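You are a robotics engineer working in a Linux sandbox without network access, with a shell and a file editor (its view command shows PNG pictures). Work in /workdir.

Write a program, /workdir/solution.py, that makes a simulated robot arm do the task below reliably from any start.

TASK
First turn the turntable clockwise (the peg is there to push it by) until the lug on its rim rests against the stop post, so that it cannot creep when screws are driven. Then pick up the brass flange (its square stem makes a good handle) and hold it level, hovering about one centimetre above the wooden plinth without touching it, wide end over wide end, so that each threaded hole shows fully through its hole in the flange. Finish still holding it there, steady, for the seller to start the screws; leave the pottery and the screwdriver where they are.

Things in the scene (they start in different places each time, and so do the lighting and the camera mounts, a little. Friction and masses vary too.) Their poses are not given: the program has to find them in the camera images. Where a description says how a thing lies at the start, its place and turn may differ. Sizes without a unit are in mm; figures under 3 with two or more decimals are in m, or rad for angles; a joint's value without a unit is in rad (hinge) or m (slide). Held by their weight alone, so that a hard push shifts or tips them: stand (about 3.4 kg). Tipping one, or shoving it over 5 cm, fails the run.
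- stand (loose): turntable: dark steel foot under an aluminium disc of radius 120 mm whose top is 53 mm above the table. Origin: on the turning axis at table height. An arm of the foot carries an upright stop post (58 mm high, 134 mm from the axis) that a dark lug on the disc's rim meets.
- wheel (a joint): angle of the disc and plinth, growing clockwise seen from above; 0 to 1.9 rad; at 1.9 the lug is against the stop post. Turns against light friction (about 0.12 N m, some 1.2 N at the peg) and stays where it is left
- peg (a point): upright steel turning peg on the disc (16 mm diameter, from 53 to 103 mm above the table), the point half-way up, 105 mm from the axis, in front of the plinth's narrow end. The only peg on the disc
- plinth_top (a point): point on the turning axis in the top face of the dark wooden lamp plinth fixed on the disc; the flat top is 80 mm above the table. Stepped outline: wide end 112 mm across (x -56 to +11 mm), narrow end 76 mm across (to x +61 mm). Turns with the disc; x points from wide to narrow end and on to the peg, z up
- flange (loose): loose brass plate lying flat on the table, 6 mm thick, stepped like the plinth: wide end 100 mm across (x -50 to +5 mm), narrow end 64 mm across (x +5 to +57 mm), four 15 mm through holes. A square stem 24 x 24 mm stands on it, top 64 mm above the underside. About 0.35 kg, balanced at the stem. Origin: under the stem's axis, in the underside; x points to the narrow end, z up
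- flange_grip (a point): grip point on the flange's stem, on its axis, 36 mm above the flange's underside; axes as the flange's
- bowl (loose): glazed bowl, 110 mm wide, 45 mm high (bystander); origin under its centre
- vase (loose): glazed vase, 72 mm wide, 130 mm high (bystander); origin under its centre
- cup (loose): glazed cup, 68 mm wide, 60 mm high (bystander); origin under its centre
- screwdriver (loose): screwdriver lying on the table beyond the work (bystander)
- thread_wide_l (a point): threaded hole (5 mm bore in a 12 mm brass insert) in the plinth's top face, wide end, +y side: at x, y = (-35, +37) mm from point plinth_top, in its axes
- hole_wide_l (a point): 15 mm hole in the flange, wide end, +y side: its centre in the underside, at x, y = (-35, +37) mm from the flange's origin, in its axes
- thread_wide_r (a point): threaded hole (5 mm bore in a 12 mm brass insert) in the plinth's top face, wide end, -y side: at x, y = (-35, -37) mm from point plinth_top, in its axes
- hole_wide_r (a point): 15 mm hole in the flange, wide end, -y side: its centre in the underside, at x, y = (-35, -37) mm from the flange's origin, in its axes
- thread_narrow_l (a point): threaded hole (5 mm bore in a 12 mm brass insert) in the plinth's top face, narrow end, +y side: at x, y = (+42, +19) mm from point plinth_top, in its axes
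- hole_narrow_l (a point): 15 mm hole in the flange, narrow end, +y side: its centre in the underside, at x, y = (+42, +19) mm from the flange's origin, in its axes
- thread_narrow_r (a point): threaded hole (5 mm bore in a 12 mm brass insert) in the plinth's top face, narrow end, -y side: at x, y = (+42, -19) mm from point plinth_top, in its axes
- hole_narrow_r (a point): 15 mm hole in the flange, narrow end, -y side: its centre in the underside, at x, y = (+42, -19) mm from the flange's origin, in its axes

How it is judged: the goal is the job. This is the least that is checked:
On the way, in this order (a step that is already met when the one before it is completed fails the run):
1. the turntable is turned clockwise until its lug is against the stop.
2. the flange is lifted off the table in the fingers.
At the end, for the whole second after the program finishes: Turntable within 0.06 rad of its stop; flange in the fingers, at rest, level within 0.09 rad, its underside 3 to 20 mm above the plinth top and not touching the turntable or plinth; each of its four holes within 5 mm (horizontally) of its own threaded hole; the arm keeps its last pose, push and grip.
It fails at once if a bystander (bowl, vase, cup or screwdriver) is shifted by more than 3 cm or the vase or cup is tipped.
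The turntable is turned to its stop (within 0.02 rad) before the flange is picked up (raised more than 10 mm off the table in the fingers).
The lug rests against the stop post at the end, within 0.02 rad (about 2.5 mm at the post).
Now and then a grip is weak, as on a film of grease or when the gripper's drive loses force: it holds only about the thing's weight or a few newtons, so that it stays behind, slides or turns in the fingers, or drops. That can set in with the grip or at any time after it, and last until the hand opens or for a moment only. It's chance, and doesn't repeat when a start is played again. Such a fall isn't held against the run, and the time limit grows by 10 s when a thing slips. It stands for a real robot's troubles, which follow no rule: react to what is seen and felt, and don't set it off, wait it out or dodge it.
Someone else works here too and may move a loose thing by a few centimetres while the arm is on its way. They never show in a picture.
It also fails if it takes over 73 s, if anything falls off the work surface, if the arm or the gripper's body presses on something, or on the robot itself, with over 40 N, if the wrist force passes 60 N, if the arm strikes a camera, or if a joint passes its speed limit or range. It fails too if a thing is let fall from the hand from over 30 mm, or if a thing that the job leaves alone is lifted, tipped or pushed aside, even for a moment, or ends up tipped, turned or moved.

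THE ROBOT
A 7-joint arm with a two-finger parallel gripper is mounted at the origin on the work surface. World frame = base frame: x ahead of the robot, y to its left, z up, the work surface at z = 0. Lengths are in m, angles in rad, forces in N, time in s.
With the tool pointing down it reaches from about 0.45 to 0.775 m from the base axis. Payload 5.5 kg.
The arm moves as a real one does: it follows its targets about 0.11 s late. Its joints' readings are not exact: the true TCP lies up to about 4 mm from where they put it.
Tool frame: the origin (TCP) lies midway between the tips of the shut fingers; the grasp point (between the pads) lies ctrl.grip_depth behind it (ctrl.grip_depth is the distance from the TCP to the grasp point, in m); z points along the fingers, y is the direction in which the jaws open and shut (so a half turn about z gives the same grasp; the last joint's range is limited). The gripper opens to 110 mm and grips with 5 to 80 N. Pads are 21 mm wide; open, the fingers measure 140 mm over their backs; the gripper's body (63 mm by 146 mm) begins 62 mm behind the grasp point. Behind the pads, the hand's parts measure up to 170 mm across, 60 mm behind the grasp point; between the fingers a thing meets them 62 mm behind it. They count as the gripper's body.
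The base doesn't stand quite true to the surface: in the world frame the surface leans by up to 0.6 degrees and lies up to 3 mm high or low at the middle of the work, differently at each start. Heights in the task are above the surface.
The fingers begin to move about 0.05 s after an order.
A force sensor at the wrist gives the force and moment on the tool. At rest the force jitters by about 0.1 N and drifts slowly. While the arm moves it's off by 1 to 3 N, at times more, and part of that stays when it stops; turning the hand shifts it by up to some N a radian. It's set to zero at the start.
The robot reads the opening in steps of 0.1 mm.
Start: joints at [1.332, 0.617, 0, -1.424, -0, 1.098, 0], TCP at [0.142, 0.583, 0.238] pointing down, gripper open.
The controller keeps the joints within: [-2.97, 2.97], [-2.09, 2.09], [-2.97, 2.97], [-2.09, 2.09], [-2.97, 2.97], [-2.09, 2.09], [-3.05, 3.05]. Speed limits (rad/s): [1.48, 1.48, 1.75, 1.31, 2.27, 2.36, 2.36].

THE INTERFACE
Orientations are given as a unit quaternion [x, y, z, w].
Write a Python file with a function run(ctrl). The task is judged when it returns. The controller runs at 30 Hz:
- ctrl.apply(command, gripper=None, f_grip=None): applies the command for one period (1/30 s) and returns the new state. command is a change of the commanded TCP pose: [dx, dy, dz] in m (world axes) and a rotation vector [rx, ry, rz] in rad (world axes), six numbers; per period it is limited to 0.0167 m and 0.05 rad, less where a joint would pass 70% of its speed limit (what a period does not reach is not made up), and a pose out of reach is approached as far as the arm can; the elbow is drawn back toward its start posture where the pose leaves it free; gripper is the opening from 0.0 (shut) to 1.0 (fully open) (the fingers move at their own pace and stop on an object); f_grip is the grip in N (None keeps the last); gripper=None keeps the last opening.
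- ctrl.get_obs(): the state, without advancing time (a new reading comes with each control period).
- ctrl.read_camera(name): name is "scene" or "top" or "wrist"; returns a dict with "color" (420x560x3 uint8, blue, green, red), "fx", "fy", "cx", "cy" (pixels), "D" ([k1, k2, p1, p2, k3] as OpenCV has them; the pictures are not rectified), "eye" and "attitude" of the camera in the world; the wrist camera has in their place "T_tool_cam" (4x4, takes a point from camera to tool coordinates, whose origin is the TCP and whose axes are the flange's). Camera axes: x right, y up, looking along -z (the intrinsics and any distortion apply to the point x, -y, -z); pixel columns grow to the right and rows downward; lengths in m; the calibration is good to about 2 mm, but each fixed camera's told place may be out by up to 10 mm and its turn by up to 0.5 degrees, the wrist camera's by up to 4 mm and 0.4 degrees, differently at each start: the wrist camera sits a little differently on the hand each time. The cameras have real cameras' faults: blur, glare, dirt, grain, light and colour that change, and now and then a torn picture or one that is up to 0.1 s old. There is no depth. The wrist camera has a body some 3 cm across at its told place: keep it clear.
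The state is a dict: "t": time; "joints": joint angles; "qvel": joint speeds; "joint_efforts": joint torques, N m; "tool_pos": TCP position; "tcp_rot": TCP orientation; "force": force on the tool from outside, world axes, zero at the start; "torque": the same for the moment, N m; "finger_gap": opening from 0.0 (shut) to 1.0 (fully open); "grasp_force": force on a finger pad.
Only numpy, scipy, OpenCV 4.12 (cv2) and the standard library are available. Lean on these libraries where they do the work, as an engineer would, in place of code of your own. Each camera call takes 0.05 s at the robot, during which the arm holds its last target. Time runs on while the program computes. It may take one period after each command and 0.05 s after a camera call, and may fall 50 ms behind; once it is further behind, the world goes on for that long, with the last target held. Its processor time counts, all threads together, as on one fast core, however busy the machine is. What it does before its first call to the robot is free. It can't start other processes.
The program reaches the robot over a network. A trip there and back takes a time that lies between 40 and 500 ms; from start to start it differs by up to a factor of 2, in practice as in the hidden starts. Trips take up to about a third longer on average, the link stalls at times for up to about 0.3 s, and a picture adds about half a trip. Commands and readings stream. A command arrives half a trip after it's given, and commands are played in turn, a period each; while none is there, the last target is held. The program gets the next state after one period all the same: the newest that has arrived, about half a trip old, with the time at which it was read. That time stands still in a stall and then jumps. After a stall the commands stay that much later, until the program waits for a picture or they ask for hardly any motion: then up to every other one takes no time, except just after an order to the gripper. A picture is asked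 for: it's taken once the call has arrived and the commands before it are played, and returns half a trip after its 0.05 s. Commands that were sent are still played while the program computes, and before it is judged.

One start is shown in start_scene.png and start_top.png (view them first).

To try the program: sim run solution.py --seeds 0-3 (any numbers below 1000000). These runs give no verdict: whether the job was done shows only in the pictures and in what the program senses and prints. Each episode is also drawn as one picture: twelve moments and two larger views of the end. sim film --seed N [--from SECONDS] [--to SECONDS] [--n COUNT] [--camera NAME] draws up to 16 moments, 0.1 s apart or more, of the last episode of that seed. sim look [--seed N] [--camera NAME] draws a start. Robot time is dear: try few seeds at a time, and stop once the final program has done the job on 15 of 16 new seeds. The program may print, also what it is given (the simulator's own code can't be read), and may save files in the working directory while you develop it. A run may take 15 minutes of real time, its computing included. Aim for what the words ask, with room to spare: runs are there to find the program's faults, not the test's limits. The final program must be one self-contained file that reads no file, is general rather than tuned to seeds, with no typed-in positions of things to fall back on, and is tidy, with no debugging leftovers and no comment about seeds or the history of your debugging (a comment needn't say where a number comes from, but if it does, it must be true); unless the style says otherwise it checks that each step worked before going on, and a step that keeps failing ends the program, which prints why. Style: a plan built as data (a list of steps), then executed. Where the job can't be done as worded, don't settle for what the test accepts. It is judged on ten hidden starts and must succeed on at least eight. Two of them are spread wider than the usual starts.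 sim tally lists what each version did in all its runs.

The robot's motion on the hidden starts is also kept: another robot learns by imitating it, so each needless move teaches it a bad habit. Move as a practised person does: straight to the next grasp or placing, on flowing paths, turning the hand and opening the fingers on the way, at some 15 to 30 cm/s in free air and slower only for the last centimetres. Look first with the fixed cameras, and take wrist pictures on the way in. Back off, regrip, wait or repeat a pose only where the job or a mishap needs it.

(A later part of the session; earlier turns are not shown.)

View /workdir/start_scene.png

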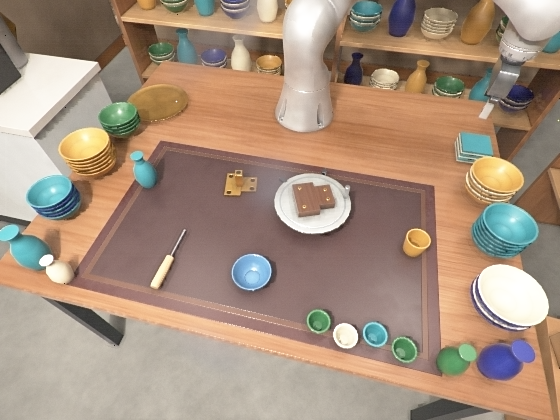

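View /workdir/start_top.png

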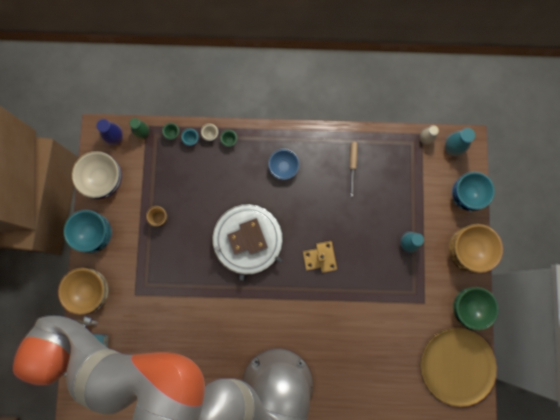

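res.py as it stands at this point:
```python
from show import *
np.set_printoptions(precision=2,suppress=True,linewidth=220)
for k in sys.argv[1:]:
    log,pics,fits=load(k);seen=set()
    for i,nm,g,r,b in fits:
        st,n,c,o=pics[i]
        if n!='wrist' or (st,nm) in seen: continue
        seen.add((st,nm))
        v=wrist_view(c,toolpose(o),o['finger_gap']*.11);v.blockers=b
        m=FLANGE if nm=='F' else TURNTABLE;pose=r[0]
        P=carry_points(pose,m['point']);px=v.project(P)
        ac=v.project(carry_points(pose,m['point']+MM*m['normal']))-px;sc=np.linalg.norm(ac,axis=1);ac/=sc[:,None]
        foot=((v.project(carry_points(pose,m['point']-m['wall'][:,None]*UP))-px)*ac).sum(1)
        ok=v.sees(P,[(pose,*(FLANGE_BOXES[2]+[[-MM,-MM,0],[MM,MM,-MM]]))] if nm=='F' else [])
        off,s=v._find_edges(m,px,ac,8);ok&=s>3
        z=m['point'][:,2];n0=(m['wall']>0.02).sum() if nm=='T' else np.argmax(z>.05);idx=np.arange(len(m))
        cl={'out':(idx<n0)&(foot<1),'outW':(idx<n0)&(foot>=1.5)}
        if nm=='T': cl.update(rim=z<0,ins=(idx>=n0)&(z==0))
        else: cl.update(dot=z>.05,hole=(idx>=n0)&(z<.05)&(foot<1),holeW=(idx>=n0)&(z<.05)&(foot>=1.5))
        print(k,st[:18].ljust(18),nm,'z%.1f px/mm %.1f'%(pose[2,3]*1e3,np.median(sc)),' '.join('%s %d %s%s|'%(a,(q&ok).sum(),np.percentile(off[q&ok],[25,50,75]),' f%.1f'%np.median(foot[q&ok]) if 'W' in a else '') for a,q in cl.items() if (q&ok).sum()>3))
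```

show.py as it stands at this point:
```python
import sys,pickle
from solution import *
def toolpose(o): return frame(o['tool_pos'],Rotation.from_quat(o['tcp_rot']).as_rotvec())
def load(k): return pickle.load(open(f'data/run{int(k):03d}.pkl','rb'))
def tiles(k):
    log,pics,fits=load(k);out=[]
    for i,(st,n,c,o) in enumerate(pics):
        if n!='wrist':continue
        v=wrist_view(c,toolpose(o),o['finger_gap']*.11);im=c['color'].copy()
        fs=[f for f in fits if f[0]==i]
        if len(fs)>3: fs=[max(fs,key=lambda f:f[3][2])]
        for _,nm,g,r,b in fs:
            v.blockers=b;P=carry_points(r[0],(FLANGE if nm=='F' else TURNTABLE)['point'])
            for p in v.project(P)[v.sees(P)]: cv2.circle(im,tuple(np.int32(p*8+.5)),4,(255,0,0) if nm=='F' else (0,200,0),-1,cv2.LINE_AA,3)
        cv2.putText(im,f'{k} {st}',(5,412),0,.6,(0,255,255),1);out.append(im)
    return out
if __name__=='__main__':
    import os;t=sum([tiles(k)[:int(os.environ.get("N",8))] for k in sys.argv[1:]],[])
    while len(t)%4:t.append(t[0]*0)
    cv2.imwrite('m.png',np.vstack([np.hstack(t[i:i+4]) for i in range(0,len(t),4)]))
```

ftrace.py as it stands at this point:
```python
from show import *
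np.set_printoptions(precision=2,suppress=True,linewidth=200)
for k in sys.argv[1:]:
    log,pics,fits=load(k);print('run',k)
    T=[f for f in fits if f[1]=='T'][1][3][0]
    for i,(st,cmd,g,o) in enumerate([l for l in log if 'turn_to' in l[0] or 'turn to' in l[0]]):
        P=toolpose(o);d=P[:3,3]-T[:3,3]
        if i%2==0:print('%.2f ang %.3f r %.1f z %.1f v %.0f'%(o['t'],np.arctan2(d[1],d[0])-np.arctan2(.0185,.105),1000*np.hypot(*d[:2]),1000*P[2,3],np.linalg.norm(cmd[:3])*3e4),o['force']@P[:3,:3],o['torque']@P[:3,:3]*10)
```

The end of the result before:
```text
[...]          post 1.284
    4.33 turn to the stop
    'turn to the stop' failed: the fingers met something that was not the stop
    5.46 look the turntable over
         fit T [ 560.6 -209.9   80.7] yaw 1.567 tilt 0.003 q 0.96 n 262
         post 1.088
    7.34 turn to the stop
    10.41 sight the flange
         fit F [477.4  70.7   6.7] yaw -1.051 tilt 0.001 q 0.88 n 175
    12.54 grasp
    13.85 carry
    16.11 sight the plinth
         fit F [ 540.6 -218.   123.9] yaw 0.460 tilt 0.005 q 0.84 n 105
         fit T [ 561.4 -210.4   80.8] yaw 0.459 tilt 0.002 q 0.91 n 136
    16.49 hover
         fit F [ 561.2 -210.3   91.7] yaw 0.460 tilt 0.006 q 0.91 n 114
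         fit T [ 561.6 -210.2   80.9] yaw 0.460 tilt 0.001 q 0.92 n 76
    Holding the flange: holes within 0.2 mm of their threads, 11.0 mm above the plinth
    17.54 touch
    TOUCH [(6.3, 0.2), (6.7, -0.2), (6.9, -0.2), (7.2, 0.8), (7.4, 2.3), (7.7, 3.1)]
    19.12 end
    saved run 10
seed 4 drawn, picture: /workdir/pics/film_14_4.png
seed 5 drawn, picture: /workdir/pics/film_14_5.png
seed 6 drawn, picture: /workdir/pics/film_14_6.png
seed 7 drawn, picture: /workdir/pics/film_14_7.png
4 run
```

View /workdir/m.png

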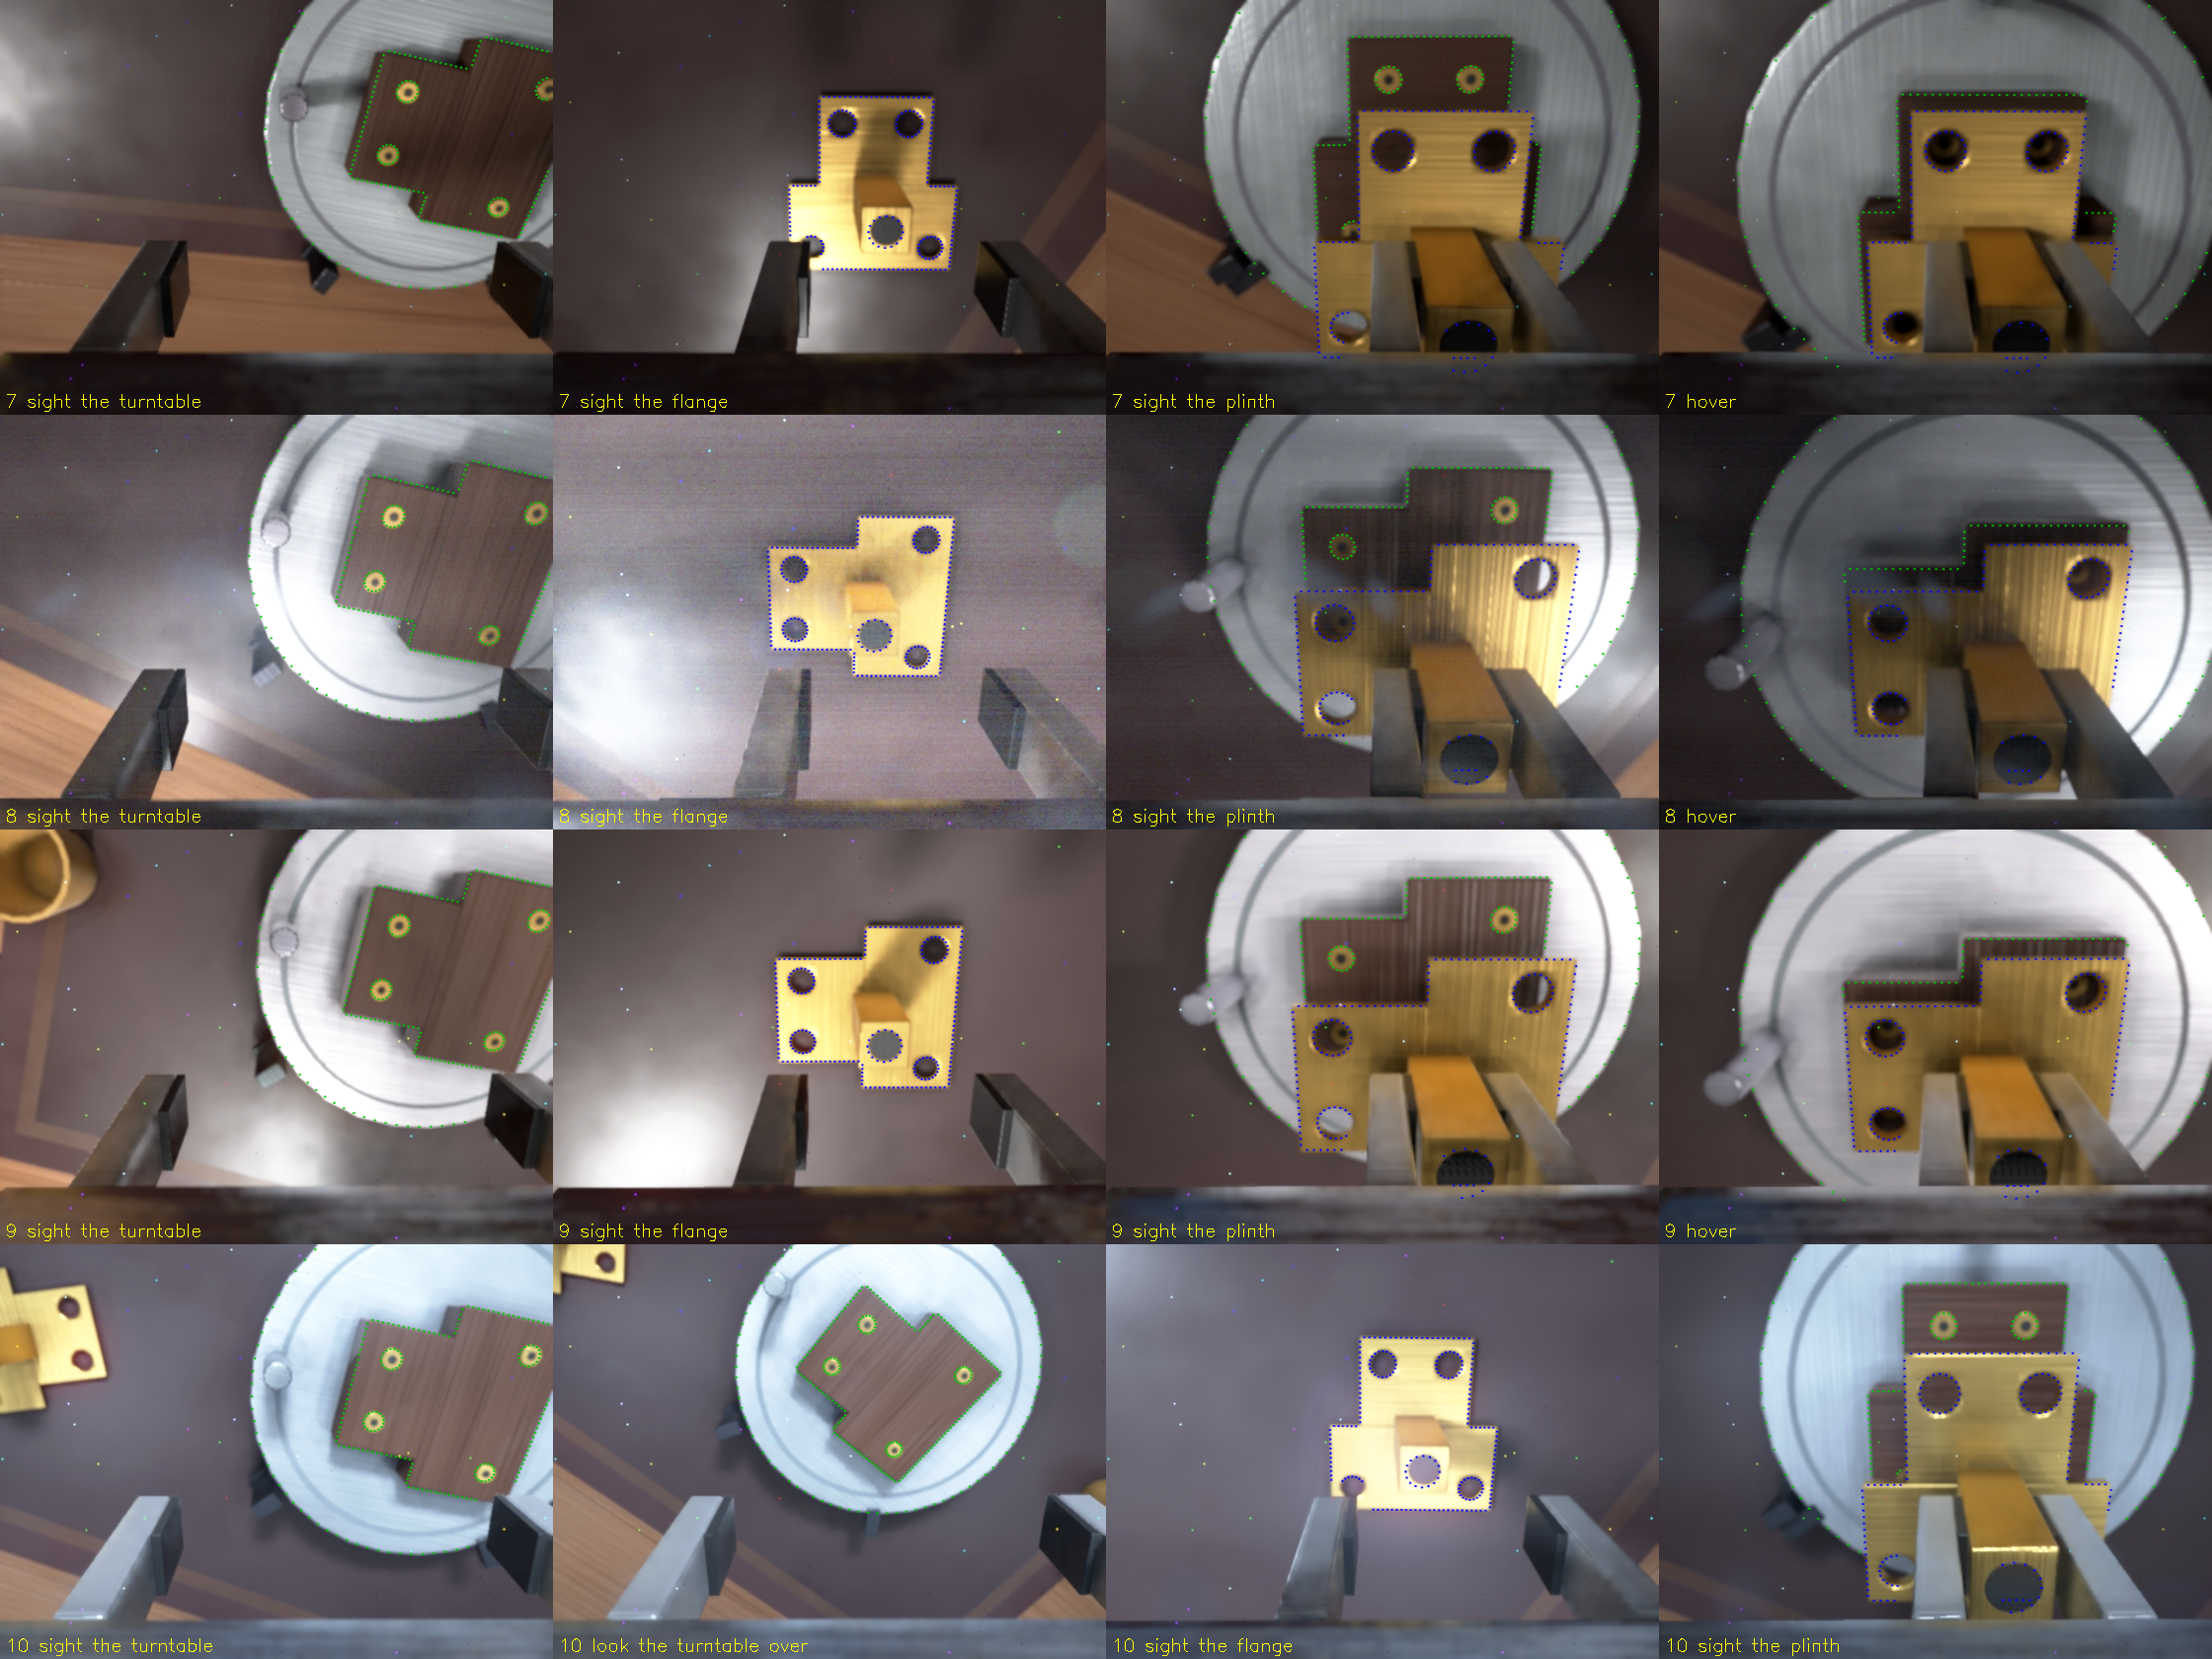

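```bash
cd /workdir; python3 res.py 7 8 9 10 | grep -v hover; python3 res2.py 7 10;  python3 -c "
from show import *
np.set_printoptions(precision=4,suppress=True,linewidth=220)
for k in range(3,11):
    log,pics,fits=load(k);c=pics[1][2];print(k,c['T_tool_cam'][:3].ravel(),c['fx'],c['fy'],c['cx'],c['cy'],c['D'])
for k in (7,10):
  log,pics,fits=load(k)
  for st,cmd,g,o in log:
    if st=='touch':print(o['t'],o['tool_pos'][2]*1e3,o['force'],o['torque'],o['grasp_force'],o['finger_gap']*110)
" | cut -c1-200 | awk 'NR<34 || NR>62'; python3 ftrace.py 10 | head -22; sim film --seed 5 --from 13.5 --to 16 --n 4 --camera wrist
```

```text
7 sight the turntabl T z75.0 px/mm 1.7 out 76 [-0.21 -0.12  0.09]| outW 13 [6.36 8.35 8.43] f9.2| rim 36 [-0.19  0.16  0.8 ]| ins 57 [-1.38 -0.33  0.8 ]|
7 sight the flange   F z2.6 px/mm 1.7 out 111 [0.08 0.29 0.44]| outW 12 [1.19 1.33 1.48] f2.8| dot 16 [-0.25  0.92  2.31]| hole 41 [-0.81 -0.3   0.04]| holeW 21 [-0.61 -0.14  0.65] f2.3|
7 sight the plinth   F z118.9 px/mm 2.5 out 59 [-1.09 -0.75 -0.27]| outW 29 [-0.23 -0.05  0.46] f2.0| dot 6 [-2.97 -2.46 -1.84]| hole 26 [-2.52 -1.92 -1.13]| holeW 22 [-1.11 -0.24  0.3 ] f3.7|
7 sight the plinth   T z75.4 px/mm 2.0 out 80 [-0.45 -0.34 -0.15]| outW 6 [5.1  7.95 8.29] f9.7| rim 44 [0.05 0.32 1.12]| ins 36 [-0.24  0.11  0.58]|
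8 sight the turntabl T z86.5 px/mm 1.7 out 76 [-1.01 -0.48 -0.19]| outW 30 [0.68 0.92 4.71] f9.1| rim 38 [0.11 0.69 1.27]| ins 64 [-0.88 -0.05  0.59]|
8 sight the flange   F z10.0 px/mm 1.7 out 114 [-0.09  0.11  0.36]| outW 17 [0.6  0.65 0.77] f1.7| dot 16 [-0.15  0.6   1.4 ]| hole 48 [-0.89 -0.51 -0.1 ]| holeW 30 [0.19 0.81 1.22] f2.6|
8 sight the plinth   F z128.7 px/mm 2.5 out 47 [-1.1  -0.82 -0.61]| outW 37 [0.19 0.48 0.85] f2.4| dot 9 [-1.07 -0.71 -0.09]| hole 29 [-1.9  -1.36 -0.64]| holeW 26 [-3.15 -1.   -0.66] f5.4|
8 sight the plinth   T z86.2 px/mm 2.0 out 44 [-0.38 -0.22 -0.05]| outW 22 [-0.7  -0.58 -0.48] f3.7| rim 43 [-0.05  0.47  0.99]| ins 32 [-0.33  0.06  0.66]|
9 sight the turntabl T z80.3 px/mm 1.7 out 79 [-0.74 -0.53 -0.34]| outW 36 [-0.14 -0.01  0.33] f9.5| rim 37 [0.3  0.69 1.29]| ins 63 [-0.5   0.05  0.61]|
9 sight the flange   F z4.7 px/mm 1.7 out 116 [0.13 0.28 0.58]| outW 17 [0.99 1.02 1.04] f1.6| dot 16 [0.27 0.69 1.16]| hole 47 [-0.55 -0.07  0.25]| holeW 30 [0.01 0.46 1.11] f2.6|
9 sight the plinth   F z122.5 px/mm 2.5 out 46 [-0.21 -0.11  0.06]| outW 41 [0.53 0.79 1.12] f2.4| dot 7 [-0.26  1.44  2.52]| hole 29 [-0.85 -0.61 -0.2 ]| holeW 26 [-1.62 -0.98  2.  ] f5.3|
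9 sight the plinth   T z80.3 px/mm 2.0 out 46 [-0.47 -0.34 -0.21]| outW 22 [-0.92 -0.66 -0.37] f3.4| rim 43 [-0.02  0.42  0.8 ]| ins 32 [-0.35  0.2   0.78]|
10 sight the turntabl T z80.2 px/mm 1.7 out 84 [-0.26 -0.14 -0.02]| outW 32 [0.62 6.06 8.36] f9.1| rim 40 [-0.07  0.15  0.5 ]| ins 64 [-0.8  -0.03  0.72]|
10 look the turntable T z80.7 px/mm 1.4 out 113 [-0.06  0.03  0.12]| outW 20 [0.94 1.06 6.09] f6.4| rim 71 [-0.28 -0.13  0.14]| ins 64 [-0.45  0.11  0.56]|
10 sight the flange   F z6.7 px/mm 1.7 out 110 [-0.16 -0.01  0.17]| outW 12 [1.06 1.1  1.13] f2.7| dot 16 [-0.41  1.57  3.3 ]| hole 43 [-1.42 -0.93 -0.28]| holeW 18 [0.17 0.94 1.55] f2.3|
10 sight the plinth   F z123.9 px/mm 2.5 out 60 [-0.86 -0.34 -0.18]| outW 28 [0.19 0.27 1.  ] f1.9| dot 10 [-0.74 -0.49  0.16]| hole 27 [-1.83 -1.37 -0.78]| holeW 23 [-0.88 -0.11  0.1 ] f3.8|
10 sight the plinth   T z80.8 px/mm 2.0 out 72 [-0.27 -0.2  -0.11]| outW 5 [0.68 1.29 2.28] f9.8| rim 44 [-0.18  0.17  0.51]| ins 34 [-0.37  0.08  0.96]|
7 [] cost 34.8 [] [[1.0, -1.1, -1.1, 0.3], [0.2, 0.3, -0.7, 0.3]]
7 [0] cost 27.7 [2.028] [[0.3, -0.5, -0.3, 0.1], [0.1, 0.2, -0.5, 0.3]]
7 [3] cost 34.8 [0.002] [[0.8, -1.1, -1.2, 0.3], [0.1, 0.3, -0.6, 0.3]]
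7 [1, 2] cost 34.5 [0.039 0.481] [[1.0, -1.4, -1.1, 0.2], [-0.1, 0.3, -0.7, 0.2]]
7 [0, 1, 2, 3, 4] cost 25.7 [ 1.833 -0.08   0.724 -0.003 -0.21 ] [[1.2, -1.0, -0.3, -0.1], [0.3, 0.2, -0.7, 0.0]]
10 [] cost 49.6 [] [[0.7, -0.7, -0.8, 0.2], [0.1, -0.2, -0.5, 0.1], [0.1, 0.1, -0.2, 0.2]]
10 [0] cost 36.4 [2.176] [[-0.1, 0.1, 0.0, 0.0], [-0.1, -0.1, -0.2, -0.0], [-0.0, 0.1, -0.1, 0.2]]
10 [3] cost 49.3 [-0.006] [[1.2, -0.8, -0.5, 0.3], [0.4, -0.4, -0.5, 0.1], [0.3, -0.0, -0.3, 0.3]]
10 [1, 2] cost 49.2 [-0.282  0.305] [[0.9, -0.7, -0.9, 0.3], [0.4, -0.2, -0.6, 0.1], [0.2, 0.1, -0.3, 0.3]]
10 [0, 1, 2, 3, 4] cost 32.1 [ 1.733 -0.49   0.593 -0.004 -0.425] [[1.7, -0.3, -0.4, -0.2], [1.6, -0.2, -0.5, -0.2], [1.1, 0.1, -0.4, -0.1]]
3 [-0.0008 -0.9558 -0.2939 -0.0758 -1.      0.0011 -0.0007  0.023   0.001   0.2939 -0.9558 -0.138 ] 432.41625 432.41625 276.805 189.98749999999998 [0. 0. 0. 0. 0.]
4 [-0.0008 -0.9558 -0.2939 -0.0758 -1.      0.0011 -0.0007  0.023   0.001   0.2939 -0.9558 -0.138 ] 432.41625 432.41625 276.805 189.98749999999998 [0. 0. 0. 0. 0.]
5 [-0.0008 -0.9558 -0.2939 -0.0758 -1.      0.0011 -0.0007  0.023   0.001   0.2939 -0.9558 -0.138 ] 432.41625 432.41625 276.805 189.98749999999998 [0. 0. 0. 0. 0.]
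6 [-0.0008 -0.9558 -0.2939 -0.0758 -1.      0.0011 -0.0007  0.023   0.001   0.2939 -0.9558 -0.138 ] 432.41625 432.41625 276.805 189.98749999999998 [0. 0. 0. 0. 0.]
7 [-0.0008 -0.9558 -0.2939 -0.0758 -1.      0.0011 -0.0007  0.023   0.001   0.2939 -0.9558 -0.138 ] 432.41625 432.41625 276.805 189.98749999999998 [0. 0. 0. 0. 0.]
8 [-0.0008 -0.9558 -0.2939 -0.0758 -1.      0.0011 -0.0007  0.023   0.001   0.2939 -0.9558 -0.138 ] 432.41625 432.41625 276.805 189.98749999999998 [0. 0. 0. 0. 0.]
9 [-0.0008 -0.9558 -0.2939 -0.0758 -1.      0.0011 -0.0007  0.023   0.001   0.2939 -0.9558 -0.138 ] 432.41625 432.41625 276.805 189.98749999999998 [0. 0. 0. 0. 0.]
10 [-0.0008 -0.9558 -0.2939 -0.0758 -1.      0.0011 -0.0007  0.023   0.001   0.2939 -0.9558 -0.138 ] 432.41625 432.41625 276.805 189.98749999999998 [0. 0. 0. 0. 0.]
13.7333 110.81900124957643 [ 0.2557 -0.3552 -3.3005] [-0.0106 -0.0379 -0.0045] 24.957293272018433 23.849592760180993
13.7667 110.81940950654554 [ 0.5068 -0.3675 -3.4578] [ 0.0147 -0.0602 -0.0109] 9.96334657073021 23.849592760180993
13.8 110.81833192738618 [ 0.3183 -0.2297 -3.3823] [-0.0091 -0.0388  0.0007] 9.975626170635223 23.849592760180993
13.825 110.81779784696744 [ 0.3034 -0.188  -3.3566] [-0.0046 -0.0315 -0.012 ] 9.97564896941185 23.849592760180993
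13.8667 110.81928414339485 [ 0.3506 -0.2556 -3.2617] [-0.0086 -0.0394 -0.0053] 9.975675344467163 23.849592760180993
13.9 110.8190245506673 [ 0.3419 -0.2273 -3.3469] [-0.0064 -0.0296 -0.0027] 9.975751787424088 23.849592760180993
13.9333 110.81845511597896 [ 0.4098 -0.2794 -3.273 ] [-0.0062 -0.0414 -0.0088] 9.975601583719254 23.849592760180993
13.9667 110.81869698503311 [ 0.3156 -0.2502 -3.1752] [-0.0105 -0.0376 -0.0051] 9.975573420524597 23.849592760180993
14.0 110.81877791331256 [ 0.3477 -0.2938 -3.2411] [-0.013  -0.0351 -0.0018] 9.975579679012299 23.849592760180993
14.0333 110.81833126676432 [ 0.2892 -0.3282 -3.2715] [-0.0036 -0.0339 -0.0112] 9.97558280825615 23.849592760180993
14.0583 110.81836881881779 [ 0.3723 -0.3392 -3.2739] [-0.014  -0.0397 -0.0083] 9.97572049498558 23.849592760180993
14.1 110.81519730543677 [ 0.2543 -0.2101 -3.2715] [-0.0105 -0.0367 -0.0038] 9.97573971748352 23.849592760180993
14.1333 110.80779367490157 [ 0.2963 -0.2243 -3.3508] [-0.0059 -0.0391 -0.0055] 9.975645840168 23.849592760180993
14.1667 110.78933263429715 [ 0.2406 -0.239  -3.2088] [-0.0061 -0.0332 -0.0002] 9.975698590278625 23.849592760180993
14.2 110.75315801304497 [ 0.3611 -0.2059 -3.3343] [-0.0137 -0.0368 -0.0045] 9.975821524858475 23.849592760180993
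14.2333 110.6921149457541 [ 0.5429 -0.1769 -3.1876] [-0.0072 -0.0361 -0.0055] 9.975524693727493 23.849592760180993
14.2667 110.59939653890547 [ 0.4054 -0.2738 -3.3113] [-0.0081 -0.0395 -0.0055] 9.97594490647316 23.849592760180993
14.3 110.4750849463016 [ 0.53   -0.1742 -3.3117] [-0.0038 -0.0366 -0.0036] 9.975414723157883 23.849592760180993
14.3333 110.31323695180804 [ 0.5003 -0.2279 -3.1994] [-0.0119 -0.0268 -0.0024] 9.975638687610626 23.849592760180993
14.3583 110.17327296733546 [ 0.4391 -0.3078 -3.3346] [-0.0058 -0.0316 -0.0028] 9.975729882717133 23.849592760180993
14.4 109.90375972208902 [ 0.5715 -0.3562 -3.1219] [-0.0096 -0.0355 -0.0032] 9.975939989089966 23.849592760180993
14.4333 109.66462183503758 [ 0.5881 -0.3342 -3.3037] [-0.004  -0.0341 -0.0051] 9.975619465112686 23.849592760180993
14.4667 109.41352039790878 [ 0.4123 -0.3119 -3.3704] [-0.005  -0.0328 -0.0066] 9.975750893354416 23.849592760180993
14.5 109.15165320279674 [ 0.2925 -0.3221 -3.2577] [-0.012  -0.0324 -0.0073] 9.975682497024536 23.849592760180993
14.5333 108.88932540730343 [ 0.1121 -0.1065 -3.0363] [-0.0092 -0.0383 -0.0046] 9.975617676973343 23.849592760180993
18.3417 115.33033154183741 [-0.2789 -0.1335 -3.2259] [-0.0047 -0.0162  0.0068] 9.946197420358658 23.97004524886878
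18.3833 115.00428530265472 [-0.0698 -0.1091 -3.2996] [-0.0127 -0.0128 -0.0037] 9.94616612792015 23.97004524886878
18.4083 114.80092001634449 [ 0.0367 -0.1865 -3.0657] [-0.0087 -0.0189  0.0003] 9.946188479661942 23.97004524886878
18.4417 114.5364871906934 [-0.0821 -0.5435 -3.1796] [-0.0138 -0.0145  0.0034] 9.9462890625 23.97004524886878
18.4833 114.2030069903712 [-0.2557 -0.2618 -3.2376] [-0.0029 -0.0102 -0.0025] 9.946167021989822 23.97004524886878
18.5167 113.93619632273128 [ 0.0346 -0.2621 -3.2751] [ 0.0008 -0.0211 -0.0026] 9.946304261684418 23.97004524886878
18.5417 113.73747143764594 [-0.1468 -0.1175 -3.3072] [ 0.0003 -0.0171  0.0061] 9.946101754903793 23.97004524886878
18.575 113.47158660940434 [-0.2626 -0.263  -3.5474] [-0.0124 -0.0142  0.0027] 9.946281462907791 23.97004524886878
18.6083 113.20456644665319 [ 0.0978 -0.521  -3.6074] [-0.0141 -0.0194  0.003 ] 9.946142435073853 23.97004524886878
18.6417 112.93648981544327 [-0.0606 -0.2692 -3.652 ] [-0.004  -0.0109 -0.0047] 9.946216195821762 23.97004524886878
18.6833 112.60445478596702 [-0.2651 -0.1768 -3.5758] [-0.0071 -0.0128 -0.0054] 9.946221560239792 23.97004524886878
18.7167 112.33573699016365 [-0.3497 -0.3332 -3.3643] [-0.0056 -0.0178 -0.0006] 9.946161657571793 23.97004524886878
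18.7417 112.13709024310631 [-0.2421 -0.4098 -3.5748] [-0.0069 -0.0142 -0.0001] 9.94626984000206 23.97004524886878
18.7667 111.93696269980649 [ 0.0623 -0.5104 -3.5464] [-0.0052 -0.0208  0.0012] 9.946128129959106 23.97004524886878
18.8083 111.60355598239563 [ 0.1768 -0.2807 -3.2737] [-0.0045 -0.0192 -0.0004] 9.946170151233673 23.97004524886878
18.85 111.26939644110837 [ 0.5254 -0.2795 -2.9815] [-0.0057 -0.0247  0.0018] 9.946210384368896 23.97004524886878
18.8833 111.00466518250668 [ 0.0963 -0.0804 -3.1752] [-0.0033 -0.0226  0.0089] 9.946254640817642 23.97004524886878
18.9167 110.73904463132214 [-0.2741 -0.0941 -3.1446] [-0.01   -0.0116  0.0036] 9.946037828922272 23.97004524886878
18.9417 110.53727091242752 [-0.3282 -0.4199 -3.1617] [-0.0085 -0.015   0.0014] 9.946312308311462 23.97004524886878
18.9833 110.20309486981198 [-0.0672 -0.4152 -3.6213] [-0.0034 -0.0188 -0.0023] 9.946226924657822 23.97004524886878
19.0083 110.00439281700267 [-0.039  -0.474  -3.6255] [-0.0067 -0.0095  0.0027] 9.94211196899414 23.97004524886878
19.05 109.68963385780299 [-0.2402 -0.6731 -2.6283] [-0.0216 -0.0369  0.0033] 9.96433675289154 23.849592760180993
19.0833 109.44290173895443 [-0.4166 -0.7843 -1.1505] [0.0578 0.0109 0.0106] 9.989189207553864 23.849592760180993
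19.1167 109.20973269838265 [-0.2526 -0.8514 -0.3224] [0.0917 0.0297 0.0223] 9.997258186340332 23.849592760180993
run 10
4.36 ang 1.992 r 83.5 z 190.0 v 2 [ 0.32 -0.18 -0.08] [0.08 0.02 0.03]
4.43 ang 1.992 r 83.5 z 190.0 v 20 [ 0.14 -0.14 -0.13] [0.12 0.01 0.05]
4.49 ang 1.991 r 83.6 z 190.0 v 64 [ 0.09 -0.25 -0.16] [ 0.16  0.03 -0.02]
4.56 ang 1.991 r 83.7 z 189.5 v 126 [ 0.22 -0.35 -1.11] [0.28 0.04 0.03]
4.62 ang 1.988 r 84.3 z 187.6 v 181 [ 0.62 -0.24 -1.67] [ 0.48  0.02 -0.01]
4.70 ang 1.981 r 86.2 z 182.0 v 211 [ 0.08 -1.56 -2.78] [0.59 0.07 0.03]
4.77 ang 1.970 r 89.3 z 173.3 v 210 [ 0.2   1.22 -1.09] [ 0.45  0.01 -0.  ]
4.83 ang 1.958 r 93.3 z 161.8 v 195 [ 1.09 -0.34 -1.08] [ 0.21 -0.04  0.02]
4.90 ang 1.945 r 97.7 z 148.9 v 178 [ 1.63 -0.43 -0.02] [-0.08  0.07 -0.01]
4.97 ang 1.935 r 101.6 z 136.0 v 166 [-0.02  0.61 -1.03] [-0.25  0.08 -0.02]
5.03 ang 1.926 r 104.3 z 123.6 v 156 [ 0.11  0.97 -0.25] [-0.3  -0.04 -0.01]
5.10 ang 1.918 r 105.8 z 112.1 v 135 [-0.31  1.02 -0.51] [-0.21  0.    0.03]
5.16 ang 1.912 r 106.3 z 102.5 v 108 [ 0.72 -0.74  1.57] [-0.1   0.2   0.03]
5.23 ang 1.899 r 106.5 z 91.4 v 99 [ 0.38 -0.32  0.67] [ 0.22  0.46 -0.14]
5.29 ang 1.879 r 106.5 z 84.4 v 111 [ 2.55 -1.15  2.25] [ 0.3   0.72 -0.06]
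5.36 ang 1.841 r 106.3 z 78.7 v 119 [ 1.11 -2.06  2.76] [ 0.1   0.68 -0.08]
5.42 ang 1.786 r 106.1 z 75.7 v 119 [ 0.77 -0.25  1.18] [ 0.03  0.45 -0.11]
7.38 ang 2.725 r 31.1 z 250.2 v 2 [ 0.22 -0.1  -0.03] [0.12 0.02 0.02]
7.44 ang 2.725 r 31.1 z 250.2 v 20 [ 0.14 -0.11 -0.03] [0.15 0.09 0.02]
7.50 ang 2.723 r 31.1 z 250.2 v 64 [ 0.3  -0.15 -0.12] [ 0.12  0.06 -0.05]
7.58 ang 2.709 r 31.2 z 249.6 v 126 [ 0.42 -0.65 -0.87] [ 0.42  0.28 -0.07]
picture: /workdir/pics/part_0_5.png
```

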